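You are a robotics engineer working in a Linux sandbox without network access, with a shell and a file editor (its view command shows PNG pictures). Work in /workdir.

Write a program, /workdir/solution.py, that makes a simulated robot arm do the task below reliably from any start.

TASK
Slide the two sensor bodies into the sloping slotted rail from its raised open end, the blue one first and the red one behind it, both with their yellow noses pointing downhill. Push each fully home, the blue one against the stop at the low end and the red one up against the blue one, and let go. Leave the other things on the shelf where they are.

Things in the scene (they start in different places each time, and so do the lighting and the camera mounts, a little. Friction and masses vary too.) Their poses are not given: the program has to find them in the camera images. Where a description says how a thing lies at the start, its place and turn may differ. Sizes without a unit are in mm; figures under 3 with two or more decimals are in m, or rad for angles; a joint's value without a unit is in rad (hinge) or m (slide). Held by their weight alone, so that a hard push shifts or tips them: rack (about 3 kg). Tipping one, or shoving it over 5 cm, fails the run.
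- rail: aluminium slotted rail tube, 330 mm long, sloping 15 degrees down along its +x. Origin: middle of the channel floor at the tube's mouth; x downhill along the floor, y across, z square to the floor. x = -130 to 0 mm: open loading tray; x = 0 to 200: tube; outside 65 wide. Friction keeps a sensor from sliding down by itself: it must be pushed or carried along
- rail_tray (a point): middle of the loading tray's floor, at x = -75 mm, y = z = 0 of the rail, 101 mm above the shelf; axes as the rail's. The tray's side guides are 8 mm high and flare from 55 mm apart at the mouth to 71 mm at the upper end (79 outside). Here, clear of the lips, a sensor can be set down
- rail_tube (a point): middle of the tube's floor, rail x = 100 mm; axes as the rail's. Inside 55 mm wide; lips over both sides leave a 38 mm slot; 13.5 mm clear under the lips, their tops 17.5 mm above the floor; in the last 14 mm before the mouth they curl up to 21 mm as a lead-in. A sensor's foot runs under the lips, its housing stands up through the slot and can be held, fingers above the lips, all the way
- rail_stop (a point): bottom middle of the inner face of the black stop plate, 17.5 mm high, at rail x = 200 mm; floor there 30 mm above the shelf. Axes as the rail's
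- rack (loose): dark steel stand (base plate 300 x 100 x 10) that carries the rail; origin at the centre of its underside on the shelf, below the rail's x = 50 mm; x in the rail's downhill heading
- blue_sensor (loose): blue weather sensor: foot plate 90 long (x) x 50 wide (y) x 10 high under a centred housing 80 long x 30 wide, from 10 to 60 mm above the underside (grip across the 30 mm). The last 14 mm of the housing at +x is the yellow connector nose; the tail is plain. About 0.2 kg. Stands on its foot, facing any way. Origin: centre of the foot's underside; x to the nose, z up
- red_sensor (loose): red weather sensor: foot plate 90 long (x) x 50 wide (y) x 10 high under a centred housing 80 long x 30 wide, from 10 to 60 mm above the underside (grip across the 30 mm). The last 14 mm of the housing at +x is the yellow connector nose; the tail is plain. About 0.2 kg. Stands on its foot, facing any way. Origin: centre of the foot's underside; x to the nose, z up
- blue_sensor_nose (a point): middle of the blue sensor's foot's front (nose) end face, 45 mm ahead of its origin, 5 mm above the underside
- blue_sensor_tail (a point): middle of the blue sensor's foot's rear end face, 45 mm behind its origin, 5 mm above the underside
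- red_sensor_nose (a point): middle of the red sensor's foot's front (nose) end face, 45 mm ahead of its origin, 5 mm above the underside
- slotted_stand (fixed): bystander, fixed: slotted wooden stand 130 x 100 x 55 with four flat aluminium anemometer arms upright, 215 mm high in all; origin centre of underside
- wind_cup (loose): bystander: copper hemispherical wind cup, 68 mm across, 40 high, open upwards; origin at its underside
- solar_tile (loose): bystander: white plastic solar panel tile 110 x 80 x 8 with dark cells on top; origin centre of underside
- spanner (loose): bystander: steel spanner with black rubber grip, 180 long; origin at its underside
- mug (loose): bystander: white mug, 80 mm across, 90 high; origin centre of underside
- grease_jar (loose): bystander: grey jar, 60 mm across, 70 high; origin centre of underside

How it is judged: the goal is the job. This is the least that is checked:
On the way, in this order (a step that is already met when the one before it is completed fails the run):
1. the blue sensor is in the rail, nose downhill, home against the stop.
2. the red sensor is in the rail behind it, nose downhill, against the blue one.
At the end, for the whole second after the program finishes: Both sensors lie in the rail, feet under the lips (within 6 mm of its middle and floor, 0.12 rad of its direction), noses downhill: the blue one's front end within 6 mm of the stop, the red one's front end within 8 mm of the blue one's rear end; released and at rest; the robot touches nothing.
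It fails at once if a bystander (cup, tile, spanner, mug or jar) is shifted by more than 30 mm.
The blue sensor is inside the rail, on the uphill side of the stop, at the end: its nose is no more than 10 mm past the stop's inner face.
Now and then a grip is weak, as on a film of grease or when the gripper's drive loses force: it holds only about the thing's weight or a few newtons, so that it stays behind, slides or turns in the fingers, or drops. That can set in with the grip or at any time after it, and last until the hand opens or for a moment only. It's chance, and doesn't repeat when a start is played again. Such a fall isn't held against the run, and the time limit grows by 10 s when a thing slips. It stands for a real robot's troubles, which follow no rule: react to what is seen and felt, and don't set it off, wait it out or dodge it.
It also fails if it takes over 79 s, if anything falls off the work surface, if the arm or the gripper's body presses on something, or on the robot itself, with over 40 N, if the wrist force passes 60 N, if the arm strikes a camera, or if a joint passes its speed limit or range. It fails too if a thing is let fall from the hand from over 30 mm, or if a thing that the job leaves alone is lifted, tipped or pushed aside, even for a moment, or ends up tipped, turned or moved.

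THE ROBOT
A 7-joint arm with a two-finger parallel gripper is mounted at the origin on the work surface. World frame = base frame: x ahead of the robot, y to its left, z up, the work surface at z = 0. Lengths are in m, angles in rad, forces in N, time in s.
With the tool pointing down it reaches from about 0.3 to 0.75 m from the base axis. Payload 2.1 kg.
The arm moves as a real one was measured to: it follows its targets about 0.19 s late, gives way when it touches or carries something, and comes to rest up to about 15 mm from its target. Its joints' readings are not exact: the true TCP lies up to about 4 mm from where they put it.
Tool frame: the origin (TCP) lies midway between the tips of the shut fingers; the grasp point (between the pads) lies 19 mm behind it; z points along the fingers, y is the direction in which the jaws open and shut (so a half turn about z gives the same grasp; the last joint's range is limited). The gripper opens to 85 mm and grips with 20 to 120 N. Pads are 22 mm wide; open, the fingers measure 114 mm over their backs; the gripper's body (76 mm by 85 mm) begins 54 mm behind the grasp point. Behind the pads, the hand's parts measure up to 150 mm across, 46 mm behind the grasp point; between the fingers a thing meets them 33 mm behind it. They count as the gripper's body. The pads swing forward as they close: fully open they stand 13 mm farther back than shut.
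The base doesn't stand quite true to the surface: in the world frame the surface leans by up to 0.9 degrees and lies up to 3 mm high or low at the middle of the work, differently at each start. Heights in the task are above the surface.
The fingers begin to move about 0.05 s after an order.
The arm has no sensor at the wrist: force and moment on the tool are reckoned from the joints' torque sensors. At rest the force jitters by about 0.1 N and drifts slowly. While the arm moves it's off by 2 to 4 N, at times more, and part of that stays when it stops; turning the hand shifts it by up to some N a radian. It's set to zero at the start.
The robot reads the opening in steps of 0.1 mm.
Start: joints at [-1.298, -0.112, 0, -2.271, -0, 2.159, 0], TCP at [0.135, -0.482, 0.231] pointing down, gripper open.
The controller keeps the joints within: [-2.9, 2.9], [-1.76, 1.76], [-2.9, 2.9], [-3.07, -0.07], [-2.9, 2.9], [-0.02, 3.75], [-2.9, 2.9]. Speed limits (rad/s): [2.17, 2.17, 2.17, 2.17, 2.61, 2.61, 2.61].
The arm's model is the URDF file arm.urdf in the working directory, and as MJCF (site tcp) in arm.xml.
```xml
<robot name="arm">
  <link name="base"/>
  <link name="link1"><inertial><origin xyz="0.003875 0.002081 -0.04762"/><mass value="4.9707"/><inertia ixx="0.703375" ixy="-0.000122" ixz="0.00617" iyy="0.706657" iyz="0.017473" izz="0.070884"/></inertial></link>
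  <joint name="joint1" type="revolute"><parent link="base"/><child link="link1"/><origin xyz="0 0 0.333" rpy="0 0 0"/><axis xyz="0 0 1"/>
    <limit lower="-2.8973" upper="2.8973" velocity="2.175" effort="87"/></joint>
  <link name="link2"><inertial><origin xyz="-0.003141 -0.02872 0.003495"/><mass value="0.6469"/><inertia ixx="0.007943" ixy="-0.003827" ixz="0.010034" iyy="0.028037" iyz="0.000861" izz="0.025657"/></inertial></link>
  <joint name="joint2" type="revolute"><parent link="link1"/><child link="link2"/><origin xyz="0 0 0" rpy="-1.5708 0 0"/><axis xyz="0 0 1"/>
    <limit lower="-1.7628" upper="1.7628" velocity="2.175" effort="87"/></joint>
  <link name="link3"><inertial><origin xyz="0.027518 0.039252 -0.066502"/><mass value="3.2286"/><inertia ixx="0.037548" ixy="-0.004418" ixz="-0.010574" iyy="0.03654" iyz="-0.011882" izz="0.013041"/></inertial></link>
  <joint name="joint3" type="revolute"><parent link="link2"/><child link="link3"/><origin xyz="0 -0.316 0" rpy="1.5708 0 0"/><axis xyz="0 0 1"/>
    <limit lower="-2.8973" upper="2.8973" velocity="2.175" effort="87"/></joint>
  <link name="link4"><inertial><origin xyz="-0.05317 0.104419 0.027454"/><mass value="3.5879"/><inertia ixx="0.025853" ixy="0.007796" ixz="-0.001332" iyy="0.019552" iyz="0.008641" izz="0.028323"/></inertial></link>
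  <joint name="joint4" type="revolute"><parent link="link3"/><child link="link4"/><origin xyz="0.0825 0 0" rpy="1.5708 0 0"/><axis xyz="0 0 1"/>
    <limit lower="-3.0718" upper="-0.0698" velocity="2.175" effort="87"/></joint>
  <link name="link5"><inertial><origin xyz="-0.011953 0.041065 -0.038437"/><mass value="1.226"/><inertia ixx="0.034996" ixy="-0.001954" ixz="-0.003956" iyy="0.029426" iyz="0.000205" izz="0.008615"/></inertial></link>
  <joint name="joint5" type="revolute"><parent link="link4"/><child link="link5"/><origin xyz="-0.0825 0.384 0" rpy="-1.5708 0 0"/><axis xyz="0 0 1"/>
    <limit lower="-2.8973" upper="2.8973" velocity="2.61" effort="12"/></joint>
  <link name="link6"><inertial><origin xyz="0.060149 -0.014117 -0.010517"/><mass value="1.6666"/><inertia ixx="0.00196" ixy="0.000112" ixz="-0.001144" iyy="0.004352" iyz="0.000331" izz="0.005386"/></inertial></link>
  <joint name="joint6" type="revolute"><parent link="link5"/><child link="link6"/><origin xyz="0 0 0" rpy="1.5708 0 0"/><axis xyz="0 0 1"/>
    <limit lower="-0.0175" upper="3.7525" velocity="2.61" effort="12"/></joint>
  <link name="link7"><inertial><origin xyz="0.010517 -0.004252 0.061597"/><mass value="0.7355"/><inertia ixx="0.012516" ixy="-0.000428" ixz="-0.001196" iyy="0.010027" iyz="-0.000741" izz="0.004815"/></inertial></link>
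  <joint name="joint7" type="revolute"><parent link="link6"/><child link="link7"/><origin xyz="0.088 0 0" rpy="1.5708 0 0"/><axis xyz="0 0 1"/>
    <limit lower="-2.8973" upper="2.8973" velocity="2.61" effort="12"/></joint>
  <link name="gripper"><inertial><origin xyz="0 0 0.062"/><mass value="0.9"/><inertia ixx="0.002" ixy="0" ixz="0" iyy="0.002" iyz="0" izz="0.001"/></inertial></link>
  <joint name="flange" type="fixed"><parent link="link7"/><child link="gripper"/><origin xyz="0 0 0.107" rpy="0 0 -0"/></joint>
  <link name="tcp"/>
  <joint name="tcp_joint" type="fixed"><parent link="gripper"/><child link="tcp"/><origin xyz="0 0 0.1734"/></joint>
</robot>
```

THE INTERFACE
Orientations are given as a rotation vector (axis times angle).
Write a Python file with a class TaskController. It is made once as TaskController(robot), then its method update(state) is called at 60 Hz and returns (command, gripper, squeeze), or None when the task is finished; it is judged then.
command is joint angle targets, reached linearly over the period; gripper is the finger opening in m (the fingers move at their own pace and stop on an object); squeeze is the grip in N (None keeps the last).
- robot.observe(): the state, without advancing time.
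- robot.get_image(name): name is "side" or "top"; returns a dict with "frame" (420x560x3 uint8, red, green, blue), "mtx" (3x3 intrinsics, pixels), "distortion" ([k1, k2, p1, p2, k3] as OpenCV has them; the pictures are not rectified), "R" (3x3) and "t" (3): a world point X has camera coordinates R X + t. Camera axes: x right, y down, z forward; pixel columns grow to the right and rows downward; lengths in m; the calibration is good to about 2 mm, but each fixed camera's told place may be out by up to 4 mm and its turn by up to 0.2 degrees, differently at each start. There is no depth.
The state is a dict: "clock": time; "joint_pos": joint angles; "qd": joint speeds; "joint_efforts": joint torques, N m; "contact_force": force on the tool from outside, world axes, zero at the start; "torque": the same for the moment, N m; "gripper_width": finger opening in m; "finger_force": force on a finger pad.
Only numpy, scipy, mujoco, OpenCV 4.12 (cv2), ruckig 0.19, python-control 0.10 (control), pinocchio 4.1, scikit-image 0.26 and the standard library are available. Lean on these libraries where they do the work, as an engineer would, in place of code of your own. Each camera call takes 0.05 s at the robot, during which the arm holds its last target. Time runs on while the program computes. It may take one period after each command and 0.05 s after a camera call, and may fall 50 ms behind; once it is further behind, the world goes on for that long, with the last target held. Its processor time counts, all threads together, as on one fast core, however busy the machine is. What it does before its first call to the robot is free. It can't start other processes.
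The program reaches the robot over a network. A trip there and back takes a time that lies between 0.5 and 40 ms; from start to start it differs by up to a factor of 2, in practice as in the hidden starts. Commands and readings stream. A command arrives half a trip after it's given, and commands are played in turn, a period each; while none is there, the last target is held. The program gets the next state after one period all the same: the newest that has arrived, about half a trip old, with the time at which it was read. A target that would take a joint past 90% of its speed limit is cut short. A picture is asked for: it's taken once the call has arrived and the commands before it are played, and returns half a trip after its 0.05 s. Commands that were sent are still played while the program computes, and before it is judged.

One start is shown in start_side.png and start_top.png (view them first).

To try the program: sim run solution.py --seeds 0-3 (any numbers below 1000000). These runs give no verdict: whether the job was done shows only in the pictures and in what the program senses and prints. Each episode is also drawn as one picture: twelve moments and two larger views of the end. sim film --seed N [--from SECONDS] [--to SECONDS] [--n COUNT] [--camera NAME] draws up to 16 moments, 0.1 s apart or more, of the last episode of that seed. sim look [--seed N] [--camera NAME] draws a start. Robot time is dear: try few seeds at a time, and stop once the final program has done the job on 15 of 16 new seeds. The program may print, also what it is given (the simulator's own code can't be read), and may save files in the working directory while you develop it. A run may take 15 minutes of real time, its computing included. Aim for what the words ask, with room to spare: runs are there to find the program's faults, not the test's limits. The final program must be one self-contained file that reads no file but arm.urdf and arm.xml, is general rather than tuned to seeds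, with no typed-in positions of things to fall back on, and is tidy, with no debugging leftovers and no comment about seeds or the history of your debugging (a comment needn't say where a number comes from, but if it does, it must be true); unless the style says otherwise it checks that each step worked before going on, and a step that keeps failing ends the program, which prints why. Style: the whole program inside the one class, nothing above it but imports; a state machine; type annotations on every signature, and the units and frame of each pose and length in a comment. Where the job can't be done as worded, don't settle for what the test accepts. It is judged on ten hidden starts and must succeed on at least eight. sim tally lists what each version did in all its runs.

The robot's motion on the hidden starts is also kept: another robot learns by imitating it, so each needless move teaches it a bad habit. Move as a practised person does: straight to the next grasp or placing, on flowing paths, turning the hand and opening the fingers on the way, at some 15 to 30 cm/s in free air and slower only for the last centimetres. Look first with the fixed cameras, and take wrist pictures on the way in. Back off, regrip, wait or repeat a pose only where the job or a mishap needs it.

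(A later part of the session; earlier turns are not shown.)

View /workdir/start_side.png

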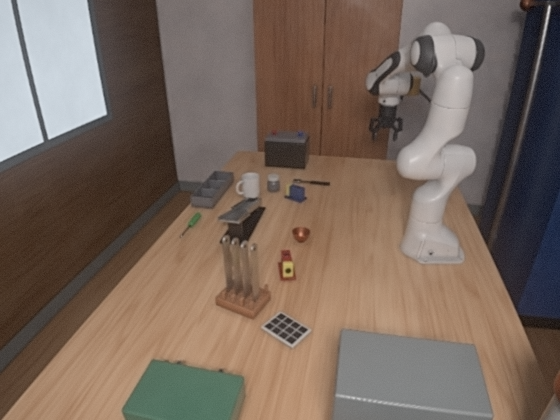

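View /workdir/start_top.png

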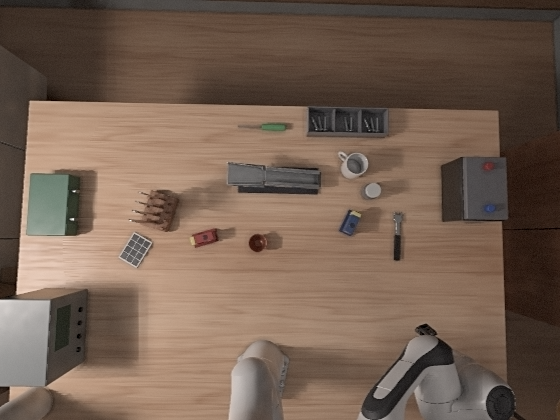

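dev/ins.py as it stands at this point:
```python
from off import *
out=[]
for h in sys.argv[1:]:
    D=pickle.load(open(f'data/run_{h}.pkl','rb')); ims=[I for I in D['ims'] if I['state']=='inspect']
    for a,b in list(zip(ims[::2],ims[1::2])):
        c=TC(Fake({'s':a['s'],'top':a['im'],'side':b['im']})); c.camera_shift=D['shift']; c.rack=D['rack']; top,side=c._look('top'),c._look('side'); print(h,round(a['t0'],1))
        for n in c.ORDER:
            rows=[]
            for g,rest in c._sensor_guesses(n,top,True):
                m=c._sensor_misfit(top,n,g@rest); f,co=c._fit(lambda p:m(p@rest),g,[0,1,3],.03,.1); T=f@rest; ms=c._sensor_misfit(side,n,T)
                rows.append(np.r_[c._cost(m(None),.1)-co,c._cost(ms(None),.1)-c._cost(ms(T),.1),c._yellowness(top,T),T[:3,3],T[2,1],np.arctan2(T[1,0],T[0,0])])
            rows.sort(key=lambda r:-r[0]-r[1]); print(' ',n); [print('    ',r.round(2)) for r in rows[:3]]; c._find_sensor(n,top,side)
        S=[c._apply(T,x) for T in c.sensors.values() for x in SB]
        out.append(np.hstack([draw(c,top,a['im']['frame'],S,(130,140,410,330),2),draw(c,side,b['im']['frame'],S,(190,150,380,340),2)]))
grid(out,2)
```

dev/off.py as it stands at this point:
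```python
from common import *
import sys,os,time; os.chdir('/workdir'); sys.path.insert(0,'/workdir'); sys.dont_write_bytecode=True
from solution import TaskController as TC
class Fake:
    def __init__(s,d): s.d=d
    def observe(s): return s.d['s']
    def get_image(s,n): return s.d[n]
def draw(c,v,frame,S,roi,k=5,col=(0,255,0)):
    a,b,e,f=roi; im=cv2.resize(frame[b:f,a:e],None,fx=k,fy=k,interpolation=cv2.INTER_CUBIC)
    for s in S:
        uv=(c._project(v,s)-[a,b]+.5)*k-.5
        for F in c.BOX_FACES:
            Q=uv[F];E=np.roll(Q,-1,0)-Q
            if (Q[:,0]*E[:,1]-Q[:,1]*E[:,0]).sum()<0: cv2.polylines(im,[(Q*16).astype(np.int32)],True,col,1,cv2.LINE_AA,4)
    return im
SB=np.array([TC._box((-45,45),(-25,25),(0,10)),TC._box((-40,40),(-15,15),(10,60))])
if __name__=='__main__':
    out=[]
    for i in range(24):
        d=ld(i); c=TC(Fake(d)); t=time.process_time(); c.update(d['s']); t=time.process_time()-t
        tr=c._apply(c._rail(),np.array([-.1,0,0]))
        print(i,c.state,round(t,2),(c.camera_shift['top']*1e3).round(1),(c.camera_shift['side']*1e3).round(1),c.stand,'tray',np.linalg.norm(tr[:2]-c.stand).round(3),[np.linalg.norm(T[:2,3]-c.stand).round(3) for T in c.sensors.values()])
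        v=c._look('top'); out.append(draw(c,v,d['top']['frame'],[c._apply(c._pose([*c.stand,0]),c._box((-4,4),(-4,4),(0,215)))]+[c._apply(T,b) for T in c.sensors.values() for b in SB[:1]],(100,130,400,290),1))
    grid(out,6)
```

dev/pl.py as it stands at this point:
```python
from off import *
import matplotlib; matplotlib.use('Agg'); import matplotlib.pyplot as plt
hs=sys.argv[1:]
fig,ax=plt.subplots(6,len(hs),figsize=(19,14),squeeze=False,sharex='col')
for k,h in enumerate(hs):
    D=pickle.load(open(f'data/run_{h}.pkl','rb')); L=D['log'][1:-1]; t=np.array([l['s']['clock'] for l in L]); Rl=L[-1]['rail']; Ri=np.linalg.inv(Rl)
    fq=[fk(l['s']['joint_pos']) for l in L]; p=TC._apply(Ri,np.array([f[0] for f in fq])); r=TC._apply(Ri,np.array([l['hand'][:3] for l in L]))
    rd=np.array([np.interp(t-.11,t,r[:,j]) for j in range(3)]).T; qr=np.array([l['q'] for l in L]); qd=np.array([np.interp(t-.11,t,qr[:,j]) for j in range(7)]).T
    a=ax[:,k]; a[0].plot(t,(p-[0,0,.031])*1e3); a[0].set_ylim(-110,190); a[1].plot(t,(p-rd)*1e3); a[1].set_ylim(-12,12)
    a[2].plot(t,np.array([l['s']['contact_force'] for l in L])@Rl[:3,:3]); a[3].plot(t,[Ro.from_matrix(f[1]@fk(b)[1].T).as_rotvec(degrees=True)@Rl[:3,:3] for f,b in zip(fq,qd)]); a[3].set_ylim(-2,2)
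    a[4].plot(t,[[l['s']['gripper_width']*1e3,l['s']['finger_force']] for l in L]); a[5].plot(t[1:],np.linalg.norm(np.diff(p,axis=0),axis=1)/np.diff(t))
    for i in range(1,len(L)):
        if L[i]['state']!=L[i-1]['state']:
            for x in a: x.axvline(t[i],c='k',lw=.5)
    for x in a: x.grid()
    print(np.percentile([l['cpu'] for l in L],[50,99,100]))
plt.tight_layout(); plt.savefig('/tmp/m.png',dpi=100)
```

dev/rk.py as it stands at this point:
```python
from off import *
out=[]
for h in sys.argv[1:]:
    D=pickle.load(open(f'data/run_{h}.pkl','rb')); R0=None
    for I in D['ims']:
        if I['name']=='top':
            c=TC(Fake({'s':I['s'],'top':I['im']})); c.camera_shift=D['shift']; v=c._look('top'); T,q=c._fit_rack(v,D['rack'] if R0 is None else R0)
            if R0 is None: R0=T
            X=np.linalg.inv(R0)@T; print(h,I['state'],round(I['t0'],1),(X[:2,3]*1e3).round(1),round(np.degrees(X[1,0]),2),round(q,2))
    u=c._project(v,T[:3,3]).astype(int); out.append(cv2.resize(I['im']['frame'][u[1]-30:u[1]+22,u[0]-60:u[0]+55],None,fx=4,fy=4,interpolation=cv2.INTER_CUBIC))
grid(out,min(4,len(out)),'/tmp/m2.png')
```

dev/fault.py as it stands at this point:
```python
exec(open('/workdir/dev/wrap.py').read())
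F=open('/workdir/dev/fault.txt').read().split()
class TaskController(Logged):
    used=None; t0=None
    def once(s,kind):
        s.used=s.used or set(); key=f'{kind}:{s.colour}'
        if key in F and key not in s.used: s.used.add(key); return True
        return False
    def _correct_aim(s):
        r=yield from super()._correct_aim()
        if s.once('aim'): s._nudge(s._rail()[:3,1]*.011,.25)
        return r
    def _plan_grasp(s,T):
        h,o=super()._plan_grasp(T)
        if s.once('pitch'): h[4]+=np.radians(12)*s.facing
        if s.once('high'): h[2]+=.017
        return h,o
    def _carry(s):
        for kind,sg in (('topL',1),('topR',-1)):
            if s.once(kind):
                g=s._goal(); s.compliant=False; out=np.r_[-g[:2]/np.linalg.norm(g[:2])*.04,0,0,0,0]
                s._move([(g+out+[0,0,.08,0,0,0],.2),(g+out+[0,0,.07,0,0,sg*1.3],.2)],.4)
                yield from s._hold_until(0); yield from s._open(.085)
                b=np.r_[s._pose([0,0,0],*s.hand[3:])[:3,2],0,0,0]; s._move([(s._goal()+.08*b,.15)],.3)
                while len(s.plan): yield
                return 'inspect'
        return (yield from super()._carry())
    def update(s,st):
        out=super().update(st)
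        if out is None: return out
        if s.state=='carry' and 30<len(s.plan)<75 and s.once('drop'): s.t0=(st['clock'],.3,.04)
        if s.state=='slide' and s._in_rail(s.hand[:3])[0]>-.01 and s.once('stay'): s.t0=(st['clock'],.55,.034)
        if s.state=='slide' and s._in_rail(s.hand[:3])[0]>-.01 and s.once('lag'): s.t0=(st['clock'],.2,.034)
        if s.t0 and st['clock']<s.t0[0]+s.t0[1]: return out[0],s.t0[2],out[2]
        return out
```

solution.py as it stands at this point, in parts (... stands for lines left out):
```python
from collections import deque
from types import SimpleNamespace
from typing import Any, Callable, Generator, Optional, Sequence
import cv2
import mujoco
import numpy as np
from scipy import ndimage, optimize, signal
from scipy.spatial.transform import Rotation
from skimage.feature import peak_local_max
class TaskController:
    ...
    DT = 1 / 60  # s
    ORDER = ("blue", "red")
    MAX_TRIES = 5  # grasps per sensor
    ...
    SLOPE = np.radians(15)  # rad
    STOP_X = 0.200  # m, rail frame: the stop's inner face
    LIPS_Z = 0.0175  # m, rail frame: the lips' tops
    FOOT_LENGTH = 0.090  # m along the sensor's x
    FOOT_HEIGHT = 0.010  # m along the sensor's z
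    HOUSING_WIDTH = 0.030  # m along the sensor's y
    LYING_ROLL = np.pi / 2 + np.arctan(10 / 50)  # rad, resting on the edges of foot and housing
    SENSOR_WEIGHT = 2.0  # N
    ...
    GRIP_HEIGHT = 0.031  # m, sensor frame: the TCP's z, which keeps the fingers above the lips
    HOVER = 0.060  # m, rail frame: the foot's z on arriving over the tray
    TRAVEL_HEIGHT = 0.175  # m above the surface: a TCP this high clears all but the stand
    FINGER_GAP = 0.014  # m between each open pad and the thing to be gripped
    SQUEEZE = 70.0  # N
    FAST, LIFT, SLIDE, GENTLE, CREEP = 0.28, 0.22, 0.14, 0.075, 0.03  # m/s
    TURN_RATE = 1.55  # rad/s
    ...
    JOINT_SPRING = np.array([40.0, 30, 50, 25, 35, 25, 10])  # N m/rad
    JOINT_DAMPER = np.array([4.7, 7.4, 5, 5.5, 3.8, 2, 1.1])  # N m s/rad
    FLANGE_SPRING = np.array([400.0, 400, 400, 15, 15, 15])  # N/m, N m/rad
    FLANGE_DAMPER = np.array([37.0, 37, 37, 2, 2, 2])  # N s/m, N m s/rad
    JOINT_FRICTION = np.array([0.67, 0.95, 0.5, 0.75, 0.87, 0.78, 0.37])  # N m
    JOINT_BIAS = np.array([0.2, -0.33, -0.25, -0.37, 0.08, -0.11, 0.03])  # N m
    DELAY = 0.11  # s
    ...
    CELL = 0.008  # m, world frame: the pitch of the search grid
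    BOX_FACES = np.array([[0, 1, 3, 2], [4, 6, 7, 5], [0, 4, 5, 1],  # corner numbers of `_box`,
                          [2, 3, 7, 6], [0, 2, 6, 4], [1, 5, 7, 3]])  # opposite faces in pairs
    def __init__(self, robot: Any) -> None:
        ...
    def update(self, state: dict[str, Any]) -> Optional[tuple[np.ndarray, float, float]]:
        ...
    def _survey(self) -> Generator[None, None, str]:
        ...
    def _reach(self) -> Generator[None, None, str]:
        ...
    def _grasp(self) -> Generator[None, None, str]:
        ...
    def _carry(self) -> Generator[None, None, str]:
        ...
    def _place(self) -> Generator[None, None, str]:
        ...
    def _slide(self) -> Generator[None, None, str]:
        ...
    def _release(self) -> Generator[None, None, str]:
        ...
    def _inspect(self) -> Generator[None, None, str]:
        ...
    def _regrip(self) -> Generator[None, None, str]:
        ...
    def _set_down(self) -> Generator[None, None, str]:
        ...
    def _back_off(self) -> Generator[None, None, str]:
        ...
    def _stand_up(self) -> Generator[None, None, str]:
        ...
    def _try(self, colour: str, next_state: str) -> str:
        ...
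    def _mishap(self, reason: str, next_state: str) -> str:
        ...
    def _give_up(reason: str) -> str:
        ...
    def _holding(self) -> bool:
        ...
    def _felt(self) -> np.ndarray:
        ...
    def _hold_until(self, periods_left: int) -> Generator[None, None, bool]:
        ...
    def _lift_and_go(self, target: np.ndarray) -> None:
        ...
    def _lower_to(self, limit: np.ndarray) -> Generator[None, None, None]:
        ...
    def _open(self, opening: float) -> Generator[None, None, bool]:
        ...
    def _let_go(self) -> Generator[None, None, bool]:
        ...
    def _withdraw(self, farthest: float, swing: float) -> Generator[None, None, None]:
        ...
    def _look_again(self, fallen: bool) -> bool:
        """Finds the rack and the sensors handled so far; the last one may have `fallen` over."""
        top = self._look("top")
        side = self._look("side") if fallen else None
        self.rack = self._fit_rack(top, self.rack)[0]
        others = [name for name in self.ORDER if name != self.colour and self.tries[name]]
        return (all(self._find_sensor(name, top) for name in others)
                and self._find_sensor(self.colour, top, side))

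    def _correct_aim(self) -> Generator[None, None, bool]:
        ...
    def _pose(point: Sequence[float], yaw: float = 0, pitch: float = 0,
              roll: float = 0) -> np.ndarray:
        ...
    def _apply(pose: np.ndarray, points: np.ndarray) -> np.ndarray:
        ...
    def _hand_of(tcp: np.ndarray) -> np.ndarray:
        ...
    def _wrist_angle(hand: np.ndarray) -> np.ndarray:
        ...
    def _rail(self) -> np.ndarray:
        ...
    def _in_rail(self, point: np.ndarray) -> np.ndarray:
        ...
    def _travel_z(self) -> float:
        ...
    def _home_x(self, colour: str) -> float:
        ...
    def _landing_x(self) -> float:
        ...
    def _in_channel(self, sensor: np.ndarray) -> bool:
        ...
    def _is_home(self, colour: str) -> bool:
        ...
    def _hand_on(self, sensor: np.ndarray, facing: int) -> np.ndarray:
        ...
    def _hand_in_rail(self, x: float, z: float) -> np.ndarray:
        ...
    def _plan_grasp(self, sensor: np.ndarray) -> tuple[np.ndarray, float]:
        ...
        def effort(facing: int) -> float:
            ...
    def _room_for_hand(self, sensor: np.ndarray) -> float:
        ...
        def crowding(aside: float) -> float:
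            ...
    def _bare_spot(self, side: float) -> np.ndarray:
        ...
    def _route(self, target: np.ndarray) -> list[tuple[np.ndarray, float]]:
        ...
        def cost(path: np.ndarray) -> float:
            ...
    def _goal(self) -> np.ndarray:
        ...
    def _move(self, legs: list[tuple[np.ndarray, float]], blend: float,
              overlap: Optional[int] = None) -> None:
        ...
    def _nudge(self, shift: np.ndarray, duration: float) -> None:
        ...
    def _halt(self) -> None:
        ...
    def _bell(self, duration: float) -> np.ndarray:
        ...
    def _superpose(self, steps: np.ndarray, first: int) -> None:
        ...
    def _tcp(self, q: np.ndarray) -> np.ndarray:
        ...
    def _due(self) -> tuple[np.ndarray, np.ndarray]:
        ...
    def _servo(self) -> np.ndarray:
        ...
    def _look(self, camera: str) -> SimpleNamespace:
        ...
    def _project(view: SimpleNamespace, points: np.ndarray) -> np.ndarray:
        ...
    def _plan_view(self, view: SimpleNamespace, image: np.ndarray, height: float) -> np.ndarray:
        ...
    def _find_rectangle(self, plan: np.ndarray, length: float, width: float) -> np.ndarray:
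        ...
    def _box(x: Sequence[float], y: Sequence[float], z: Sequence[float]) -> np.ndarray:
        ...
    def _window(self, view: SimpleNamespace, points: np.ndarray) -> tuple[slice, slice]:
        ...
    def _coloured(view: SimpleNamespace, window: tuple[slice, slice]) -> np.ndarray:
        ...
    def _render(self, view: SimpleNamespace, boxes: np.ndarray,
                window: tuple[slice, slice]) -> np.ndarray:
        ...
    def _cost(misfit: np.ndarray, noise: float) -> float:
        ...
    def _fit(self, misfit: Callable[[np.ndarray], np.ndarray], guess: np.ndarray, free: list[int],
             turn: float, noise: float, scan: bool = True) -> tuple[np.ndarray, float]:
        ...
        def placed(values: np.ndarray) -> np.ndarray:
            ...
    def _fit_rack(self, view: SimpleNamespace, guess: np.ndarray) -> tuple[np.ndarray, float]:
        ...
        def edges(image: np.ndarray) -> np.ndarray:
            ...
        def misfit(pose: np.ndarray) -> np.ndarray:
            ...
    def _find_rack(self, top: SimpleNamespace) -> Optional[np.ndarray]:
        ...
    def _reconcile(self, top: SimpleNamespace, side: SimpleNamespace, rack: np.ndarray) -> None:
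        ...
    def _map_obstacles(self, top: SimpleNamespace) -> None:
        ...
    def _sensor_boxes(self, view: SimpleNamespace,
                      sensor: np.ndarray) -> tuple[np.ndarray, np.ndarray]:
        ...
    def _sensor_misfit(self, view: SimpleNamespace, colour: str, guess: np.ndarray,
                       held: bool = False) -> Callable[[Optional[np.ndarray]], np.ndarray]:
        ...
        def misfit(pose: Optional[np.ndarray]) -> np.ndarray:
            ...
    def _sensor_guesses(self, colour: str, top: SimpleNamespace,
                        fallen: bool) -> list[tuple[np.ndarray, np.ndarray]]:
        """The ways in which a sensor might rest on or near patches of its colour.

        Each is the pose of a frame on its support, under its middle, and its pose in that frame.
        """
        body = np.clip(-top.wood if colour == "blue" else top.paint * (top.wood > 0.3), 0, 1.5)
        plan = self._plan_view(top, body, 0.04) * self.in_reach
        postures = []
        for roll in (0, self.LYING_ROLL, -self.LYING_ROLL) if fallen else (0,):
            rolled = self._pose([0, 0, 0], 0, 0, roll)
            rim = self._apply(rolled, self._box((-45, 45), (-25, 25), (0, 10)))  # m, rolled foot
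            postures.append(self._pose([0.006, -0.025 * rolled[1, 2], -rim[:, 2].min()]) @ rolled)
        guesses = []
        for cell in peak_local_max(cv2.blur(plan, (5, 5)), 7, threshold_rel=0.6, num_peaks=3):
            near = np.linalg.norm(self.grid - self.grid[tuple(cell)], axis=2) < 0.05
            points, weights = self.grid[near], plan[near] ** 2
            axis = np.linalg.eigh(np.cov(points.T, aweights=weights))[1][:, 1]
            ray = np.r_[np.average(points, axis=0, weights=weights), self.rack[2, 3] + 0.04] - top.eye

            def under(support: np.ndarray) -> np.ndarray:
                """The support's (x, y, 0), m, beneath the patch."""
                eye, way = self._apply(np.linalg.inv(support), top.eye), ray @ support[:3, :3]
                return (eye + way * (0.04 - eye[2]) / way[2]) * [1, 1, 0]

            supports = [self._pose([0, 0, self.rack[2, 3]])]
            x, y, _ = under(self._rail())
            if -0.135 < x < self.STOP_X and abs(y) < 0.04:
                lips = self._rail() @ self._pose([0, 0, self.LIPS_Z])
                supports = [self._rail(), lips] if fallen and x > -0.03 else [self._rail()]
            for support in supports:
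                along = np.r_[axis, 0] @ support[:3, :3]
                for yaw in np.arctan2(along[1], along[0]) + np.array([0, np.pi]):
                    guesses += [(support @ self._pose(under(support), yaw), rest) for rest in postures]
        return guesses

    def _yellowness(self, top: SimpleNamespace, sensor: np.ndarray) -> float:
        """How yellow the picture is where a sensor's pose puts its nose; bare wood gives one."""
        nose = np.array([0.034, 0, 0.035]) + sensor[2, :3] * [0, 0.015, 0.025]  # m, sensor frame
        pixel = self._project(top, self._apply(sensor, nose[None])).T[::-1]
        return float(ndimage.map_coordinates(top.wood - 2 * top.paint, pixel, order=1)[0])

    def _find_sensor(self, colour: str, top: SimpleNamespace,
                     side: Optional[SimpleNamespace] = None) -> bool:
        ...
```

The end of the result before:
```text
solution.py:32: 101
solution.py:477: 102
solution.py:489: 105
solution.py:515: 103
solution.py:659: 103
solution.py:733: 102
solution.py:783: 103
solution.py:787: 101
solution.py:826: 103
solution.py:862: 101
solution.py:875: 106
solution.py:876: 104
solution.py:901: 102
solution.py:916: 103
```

```bash
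cd /workdir && python - <<'EOF'
s=open('solution.py').read()
s=s.replace('''        return (all(self._find_sensor(name, top) for name in others)
                and self._find_sensor(self.colour, top, side))''','''        return (self._find_sensor(self.colour, top, side)
                and all(self._find_sensor(name, top) for name in others))''')
open('solution.py','w').write(s)
f=open('dev/fault.py').read()
f=f.replace("g+out+[0,0,.08,0,0,0],.2),(g+out+[0,0,.07,0,0,sg*1.3],.2)],.4)","g+out+[0,0,.04,0,0,0],.2),(g+out+[0,0,.03,0,0,sg*1.02],.2),(g+out+[0,0,.009,0,0,sg*1.02],.04)],.4)")
f=f.replace("yield from s._open(.085)","yield from s._open(.045)")
f=f.replace("s._move([(s._goal()+.08*b,.15)],.3)","s._move([(s._goal()+.07*b,.08)],.3)")
open('dev/fault.py','w').write(f)
EOF
echo "topL:blue pitch:red" > dev/fault.txt; sim run dev/fault.py --seeds 10
```

```text
seed 10: ran (13.37 s, 0.74 s of it while the program computed)
  peaks (forces smoothed over 0.04 s; joint_speed as a share of its limit): {'wrist_N': 7.71, 'joint_speed': 0.57}
  printed:
    Giving up: a sensor cannot be found standing or lying within reach.
    1c1e9d survey@0.0 reach@0.5 grasp@3.5 carry@3.7 inspect@7.6 failed@11.8
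    red [-144.4 -208.2 -105.9] 
seed 10 drawn, picture: /workdir/pics/film_48_10.png
1 run
```

View /workdir/pics/film_48_10.png

```bash
cd /workdir/dev && OMP_NUM_THREADS=1 python ins.py 1c1e9d
```

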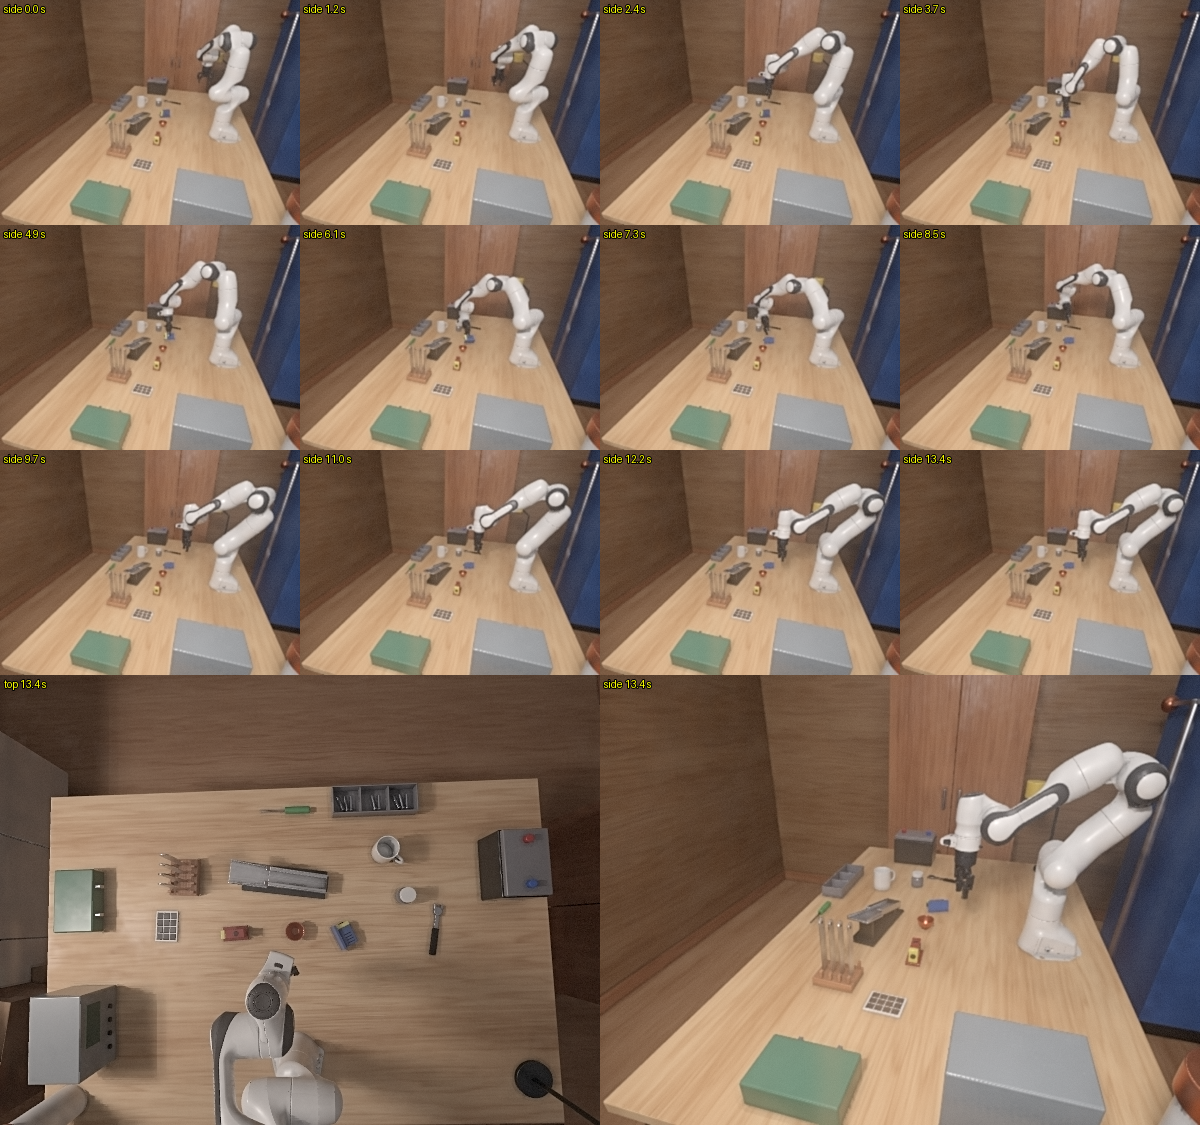

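```text
1c1e9d 10.0
  blue
     [112.58 140.92   0.44   0.37  -0.2    0.03  -0.98  -1.2 ]
     [111.3  141.43   0.44   0.43  -0.17   0.03   0.98  -1.19]
     [112.42 120.93   0.53   0.43  -0.16   0.03  -0.98   1.85]
  red
     [162.43 112.32   2.22   0.42   0.21  -0.     0.     1.62]
     [131.29  38.87   0.19   0.42   0.19  -0.     0.    -1.53]
     [151.53  17.62   2.16   0.38   0.22   0.03   0.98   1.65]
1c1e9d 11.8
  blue
     [115.31 143.72   0.39   0.43  -0.17   0.03   0.98  -1.19]
     [116.44 142.15   0.4    0.37  -0.2    0.03  -0.98  -1.21]
     [116.24 123.57   0.55   0.43  -0.16   0.03  -0.98   1.86]
  red
     [157.66 114.47   2.14   0.42   0.21  -0.     0.     1.63]
     [128.12  40.05   0.15   0.42   0.19  -0.     0.    -1.53]
     [85.99 80.98  0.64  0.39 -0.02  0.03 -0.98 -1.3 ]
```

```bash
cd /workdir/dev && cat > z.py <<'EOF'
from off import *
D=pickle.load(open(f'data/run_{sys.argv[1]}.pkl','rb')); ims=[I for I in D['ims'] if I['state']=='inspect']
n=sys.argv[2]; a,b=ims[0],ims[1]
c=TC(Fake({'s':a['s'],'top':a['im'],'side':b['im']})); c.camera_shift=D['shift']; c.rack=D['rack']; top,side=c._look('top'),c._look('side')
rows=[]
for g,rest in c._sensor_guesses(n,top,True):
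    m=c._sensor_misfit(top,n,g@rest); f,co=c._fit(lambda p:m(p@rest),g,[0,1,3],.03,.1); T=f@rest; ms=c._sensor_misfit(side,n,T)
    rows.append((np.r_[c._cost(m(None),.1)-co,c._cost(ms(None),.1)-c._cost(ms(T),.1),c._yellowness(top,T),T[:3,3],T[2,1],np.arctan2(T[1,0],T[0,0])],T))
out=[]
for v,I in ((top,a),(side,b)):
    u=c._project(v,rows[0][1][:3,3][None]+[0,0,.02])[0].astype(int); roi=(u[0]-28,u[1]-28,u[0]+28,u[1]+28)
    out.append(draw(c,v,I['im']['frame'],[],roi,4))
    for r,T in rows[:6]:
        if v is top: print(r.round(2))
        out.append(draw(c,v,I['im']['frame'],[c._apply(T,x) for x in (*SB,c._box((26,40),(-15,15),(10,60)))],roi,4))
grid(out,7)
EOF
OMP_NUM_THREADS=1 python z.py 1c1e9d blue
```

View /tmp/m.png

```text
[97.74 83.67  0.38  0.4  -0.17 -0.    0.    1.6 ]
[111.41 115.82   0.55   0.37  -0.18   0.03   0.98   1.98]
[112.42 120.93   0.53   0.43  -0.16   0.03  -0.98   1.85]
[ 97.12 115.77   0.17   0.4   -0.18  -0.     0.    -1.6 ]
[111.3  141.43   0.44   0.43  -0.17   0.03   0.98  -1.19]
[112.58 140.92   0.44   0.37  -0.2    0.03  -0.98  -1.2 ]
```

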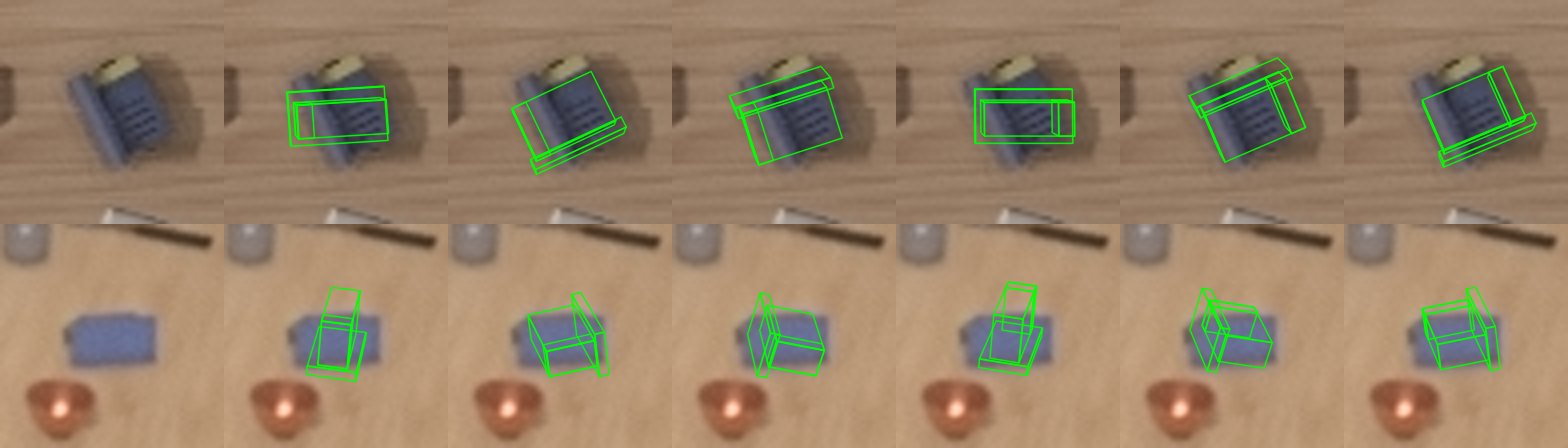

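```bash
cd /workdir && python - <<'EOF'
s=open('solution.py').read()
a=s.index("        body = np.clip(-top.wood if colour"); b=s.index("    def _yellowness(")
s=s[:a]+'''        body = np.clip(-top.wood if colour == "blue" else top.paint * (top.wood > 0.3), 0, 1.5)
        plan = self._plan_view(top, body, 0.04) * self.in_reach
        yellow = cv2.blur(self._plan_view(top, np.maximum(-top.paint, 0), 0.04), (3, 3))
        postures = []
        for roll in (0, self.LYING_ROLL, -self.LYING_ROLL) if fallen else (0,):
            rolled = self._pose([0, 0, 0], 0, 0, roll)
            rim = self._apply(rolled, self._box((-45, 45), (-25, 25), (0, 10)))  # m, rolled foot
            postures.append(self._pose([0.006, -0.025 * rolled[1, 2], -rim[:, 2].min()]) @ rolled)
        guesses = []
        for cell in peak_local_max(cv2.blur(plan, (5, 5)), 7, threshold_rel=0.6, num_peaks=3):
            near = np.linalg.norm(self.grid - self.grid[tuple(cell)], axis=2) < 0.05
            points, weights = self.grid[near], plan[near] ** 2
            middle = np.average(points, axis=0, weights=weights)  # m, world (x, y)
            axis = np.linalg.eigh(np.cov(points.T, aweights=weights))[1][:, 1]
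            headings = [axis, -axis]
            if fallen:  # on its side it is nearly square, so go by where the nose shows
                headings.append(points[yellow[near].argmax()] - middle)
            ray = np.r_[middle, self.rack[2, 3] + 0.04] - top.eye

            def under(support: np.ndarray) -> np.ndarray:
                """The support's (x, y, 0), m, beneath the patch."""
                eye, way = self._apply(np.linalg.inv(support), top.eye), ray @ support[:3, :3]
                return (eye + way * (0.04 - eye[2]) / way[2]) * [1, 1, 0]

            supports = [self._pose([0, 0, self.rack[2, 3]])]
            x, y, _ = under(self._rail())
            if -0.135 < x < self.STOP_X and abs(y) < 0.04:
                lips = self._rail() @ self._pose([0, 0, self.LIPS_Z])
                supports = [self._rail(), lips] if fallen and x > -0.03 else [self._rail()]
            for support in supports:
                for x, y in headings @ support[:2, :2]:
                    frame = support @ self._pose(under(support), np.arctan2(y, x))
                    guesses += [(frame, rest) for rest in postures]
        return guesses

'''+s[b:]
open('solution.py','w').write(s)
EOF
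cd dev; sed -i 's/^out=\[\]$/rows.sort(key=lambda r:-r[0][0]-r[0][1]); out=[]/' z.py; OMP_NUM_THREADS=1 python z.py 1c1e9d blue
```

View /tmp/m.png

```text
[141.41 169.1    1.75   0.39  -0.15   0.03   0.98   0.42]
[113.56 146.01   1.79   0.41  -0.21   0.03  -0.98   0.16]
[108.26 149.06   1.77   0.41  -0.18  -0.     0.     0.32]
[112.58 140.92   0.44   0.37  -0.2    0.03  -0.98  -1.2 ]
[111.3  141.43   0.44   0.43  -0.17   0.03   0.98  -1.19]
[112.42 120.93   0.53   0.43  -0.16   0.03  -0.98   1.85]
```

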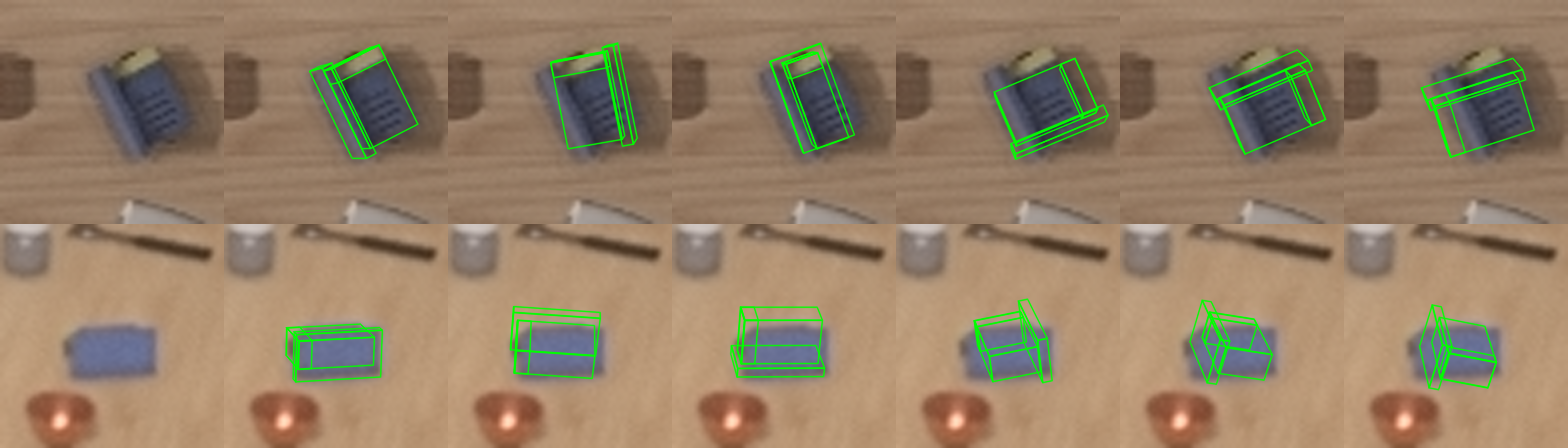

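```bash
cd /workdir && sim run dev/fault.py --seeds 10
```

```text
seed 10: ran (43.61 s, 1.49 s of it while the program computed)
  peaks (forces smoothed over 0.04 s; joint_speed as a share of its limit): {'wrist_N': 15.04, 'joint_speed': 0.78}
  printed:
    37.7 s, red sensor: it has shifted in the fingers.
    Both sensors are home.
    1c1e9d survey@0.0 reach@0.5 grasp@3.4 carry@3.7 inspect@7.5 reach@9.9 grasp@12.2 stand_up@12.5 inspect@17.2 reach@20.5 grasp@22.9 carry@23.1 place@26.5 aim[-2.8 -1.1] slide@27.4 release@30.6 reach@30.9 grasp@34.0 carry@34.3 place@37.3 aim[-0.3 -7.8]! set_down@37.7 inspect@39.1 done@41.5
    blue [-0.8  1.   0. ] red [-1.3  2.3  0. ] 
seed 10 drawn, picture: /workdir/pics/film_49_10.png
1 run
```

View /workdir/pics/film_49_10.png

```bash
cd /workdir && sim film --seed 10 --from 11.5 --to 19 --n 16 --camera side; sim film --seed 10 --from 36.8 --to 41.5 --n 16 --camera side
```

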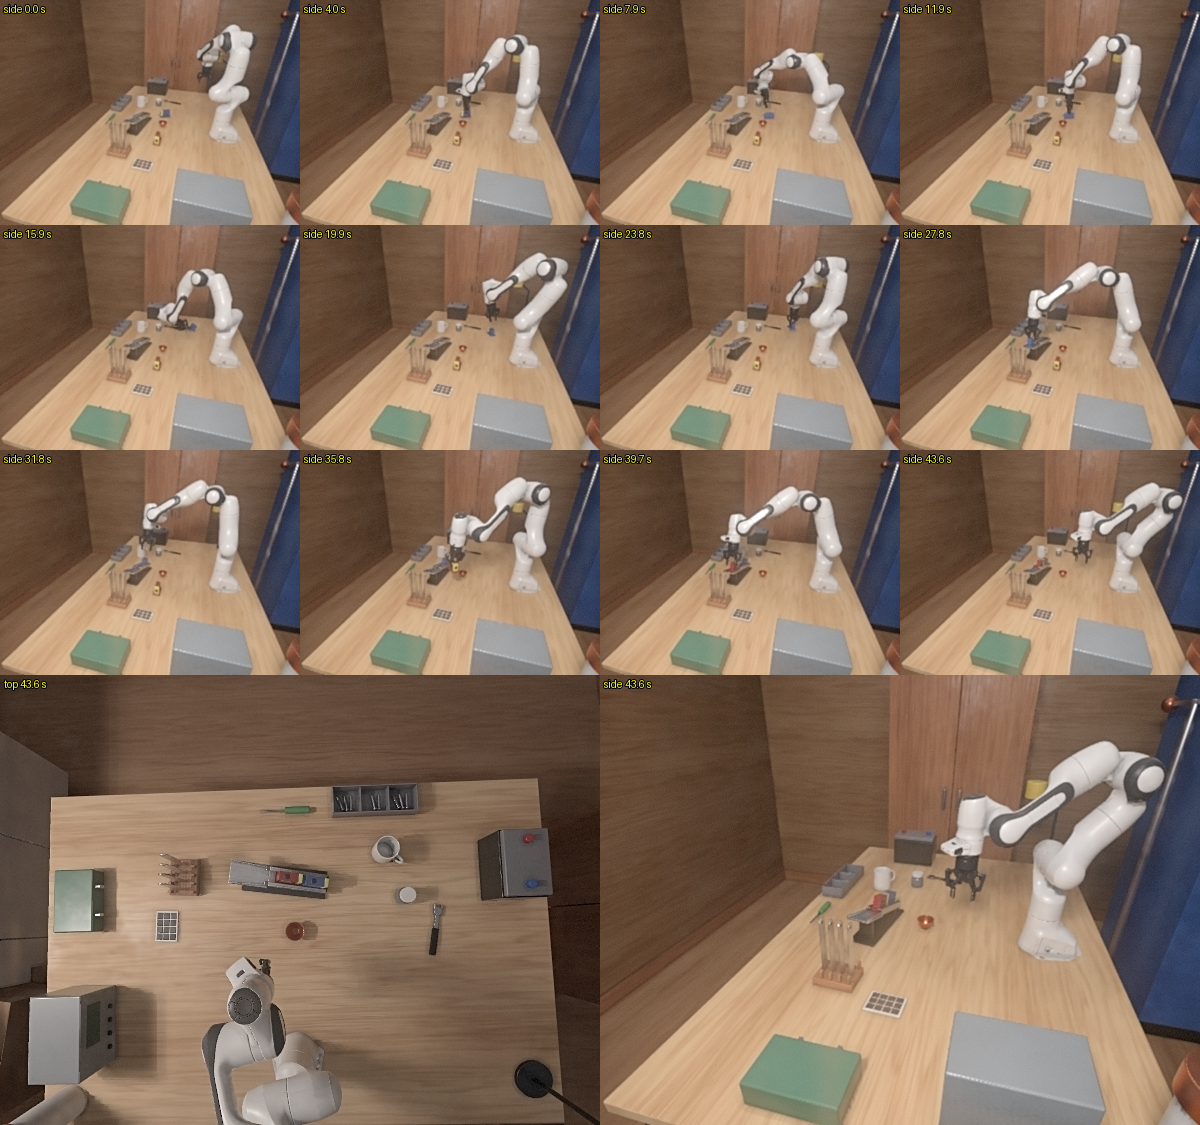

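```text
picture: /workdir/pics/part_4_10.png
picture: /workdir/pics/part_5_10.png
```

View /workdir/pics/part_4_10.png

```bash
cd /workdir/dev && OMP_NUM_THREADS=1 python pl.py 1c1e9d; OMP_NUM_THREADS=1 python rk.py 1c1e9d
```

View /tmp/m.png

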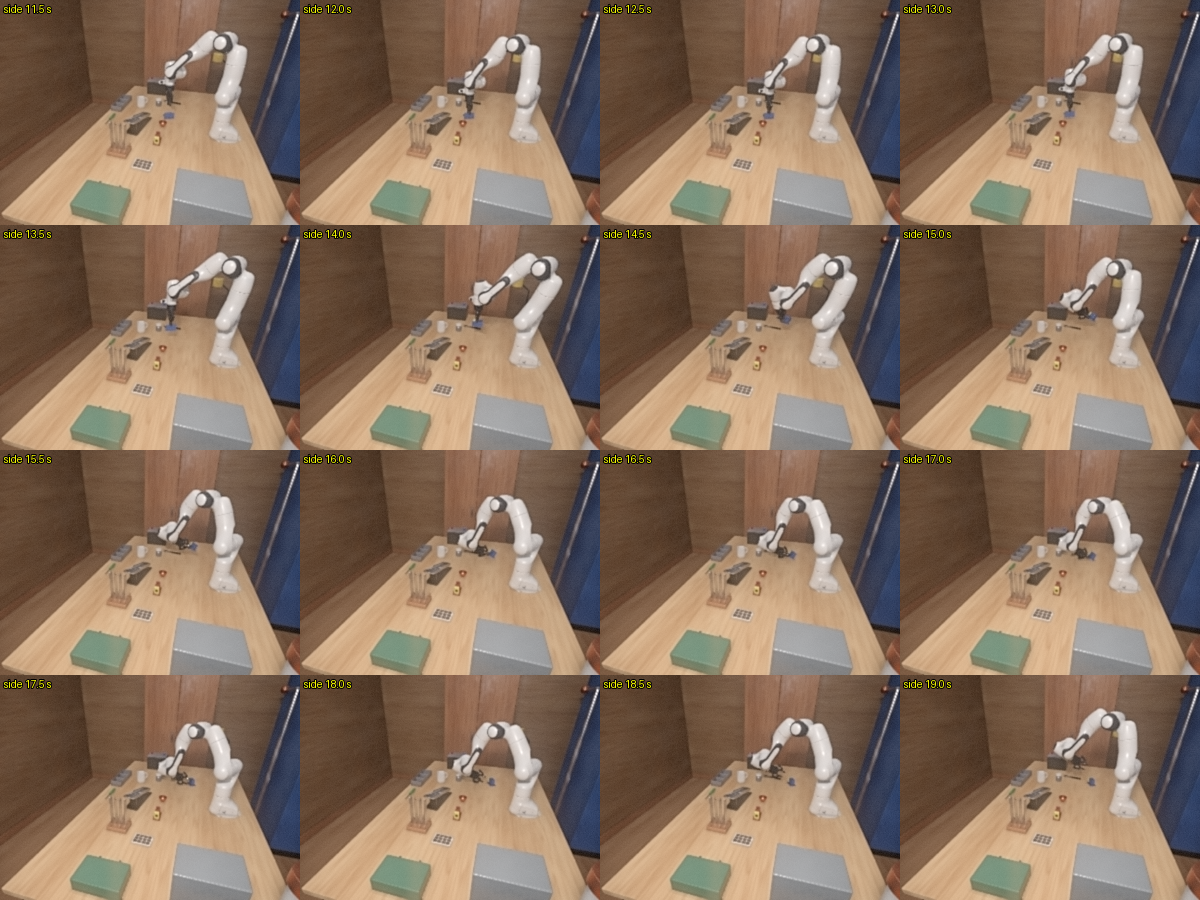

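```text
[0.     0.0019 0.4541]
1c1e9d survey 0.0 [0. 0.] -0.0 0.75
1c1e9d inspect 9.9 [-0. -0.] -0.01 0.75
1c1e9d inspect 20.5 [-0. -0.] -0.01 0.75
1c1e9d inspect 41.5 [-0.2  0.2] 0.01 0.72
```

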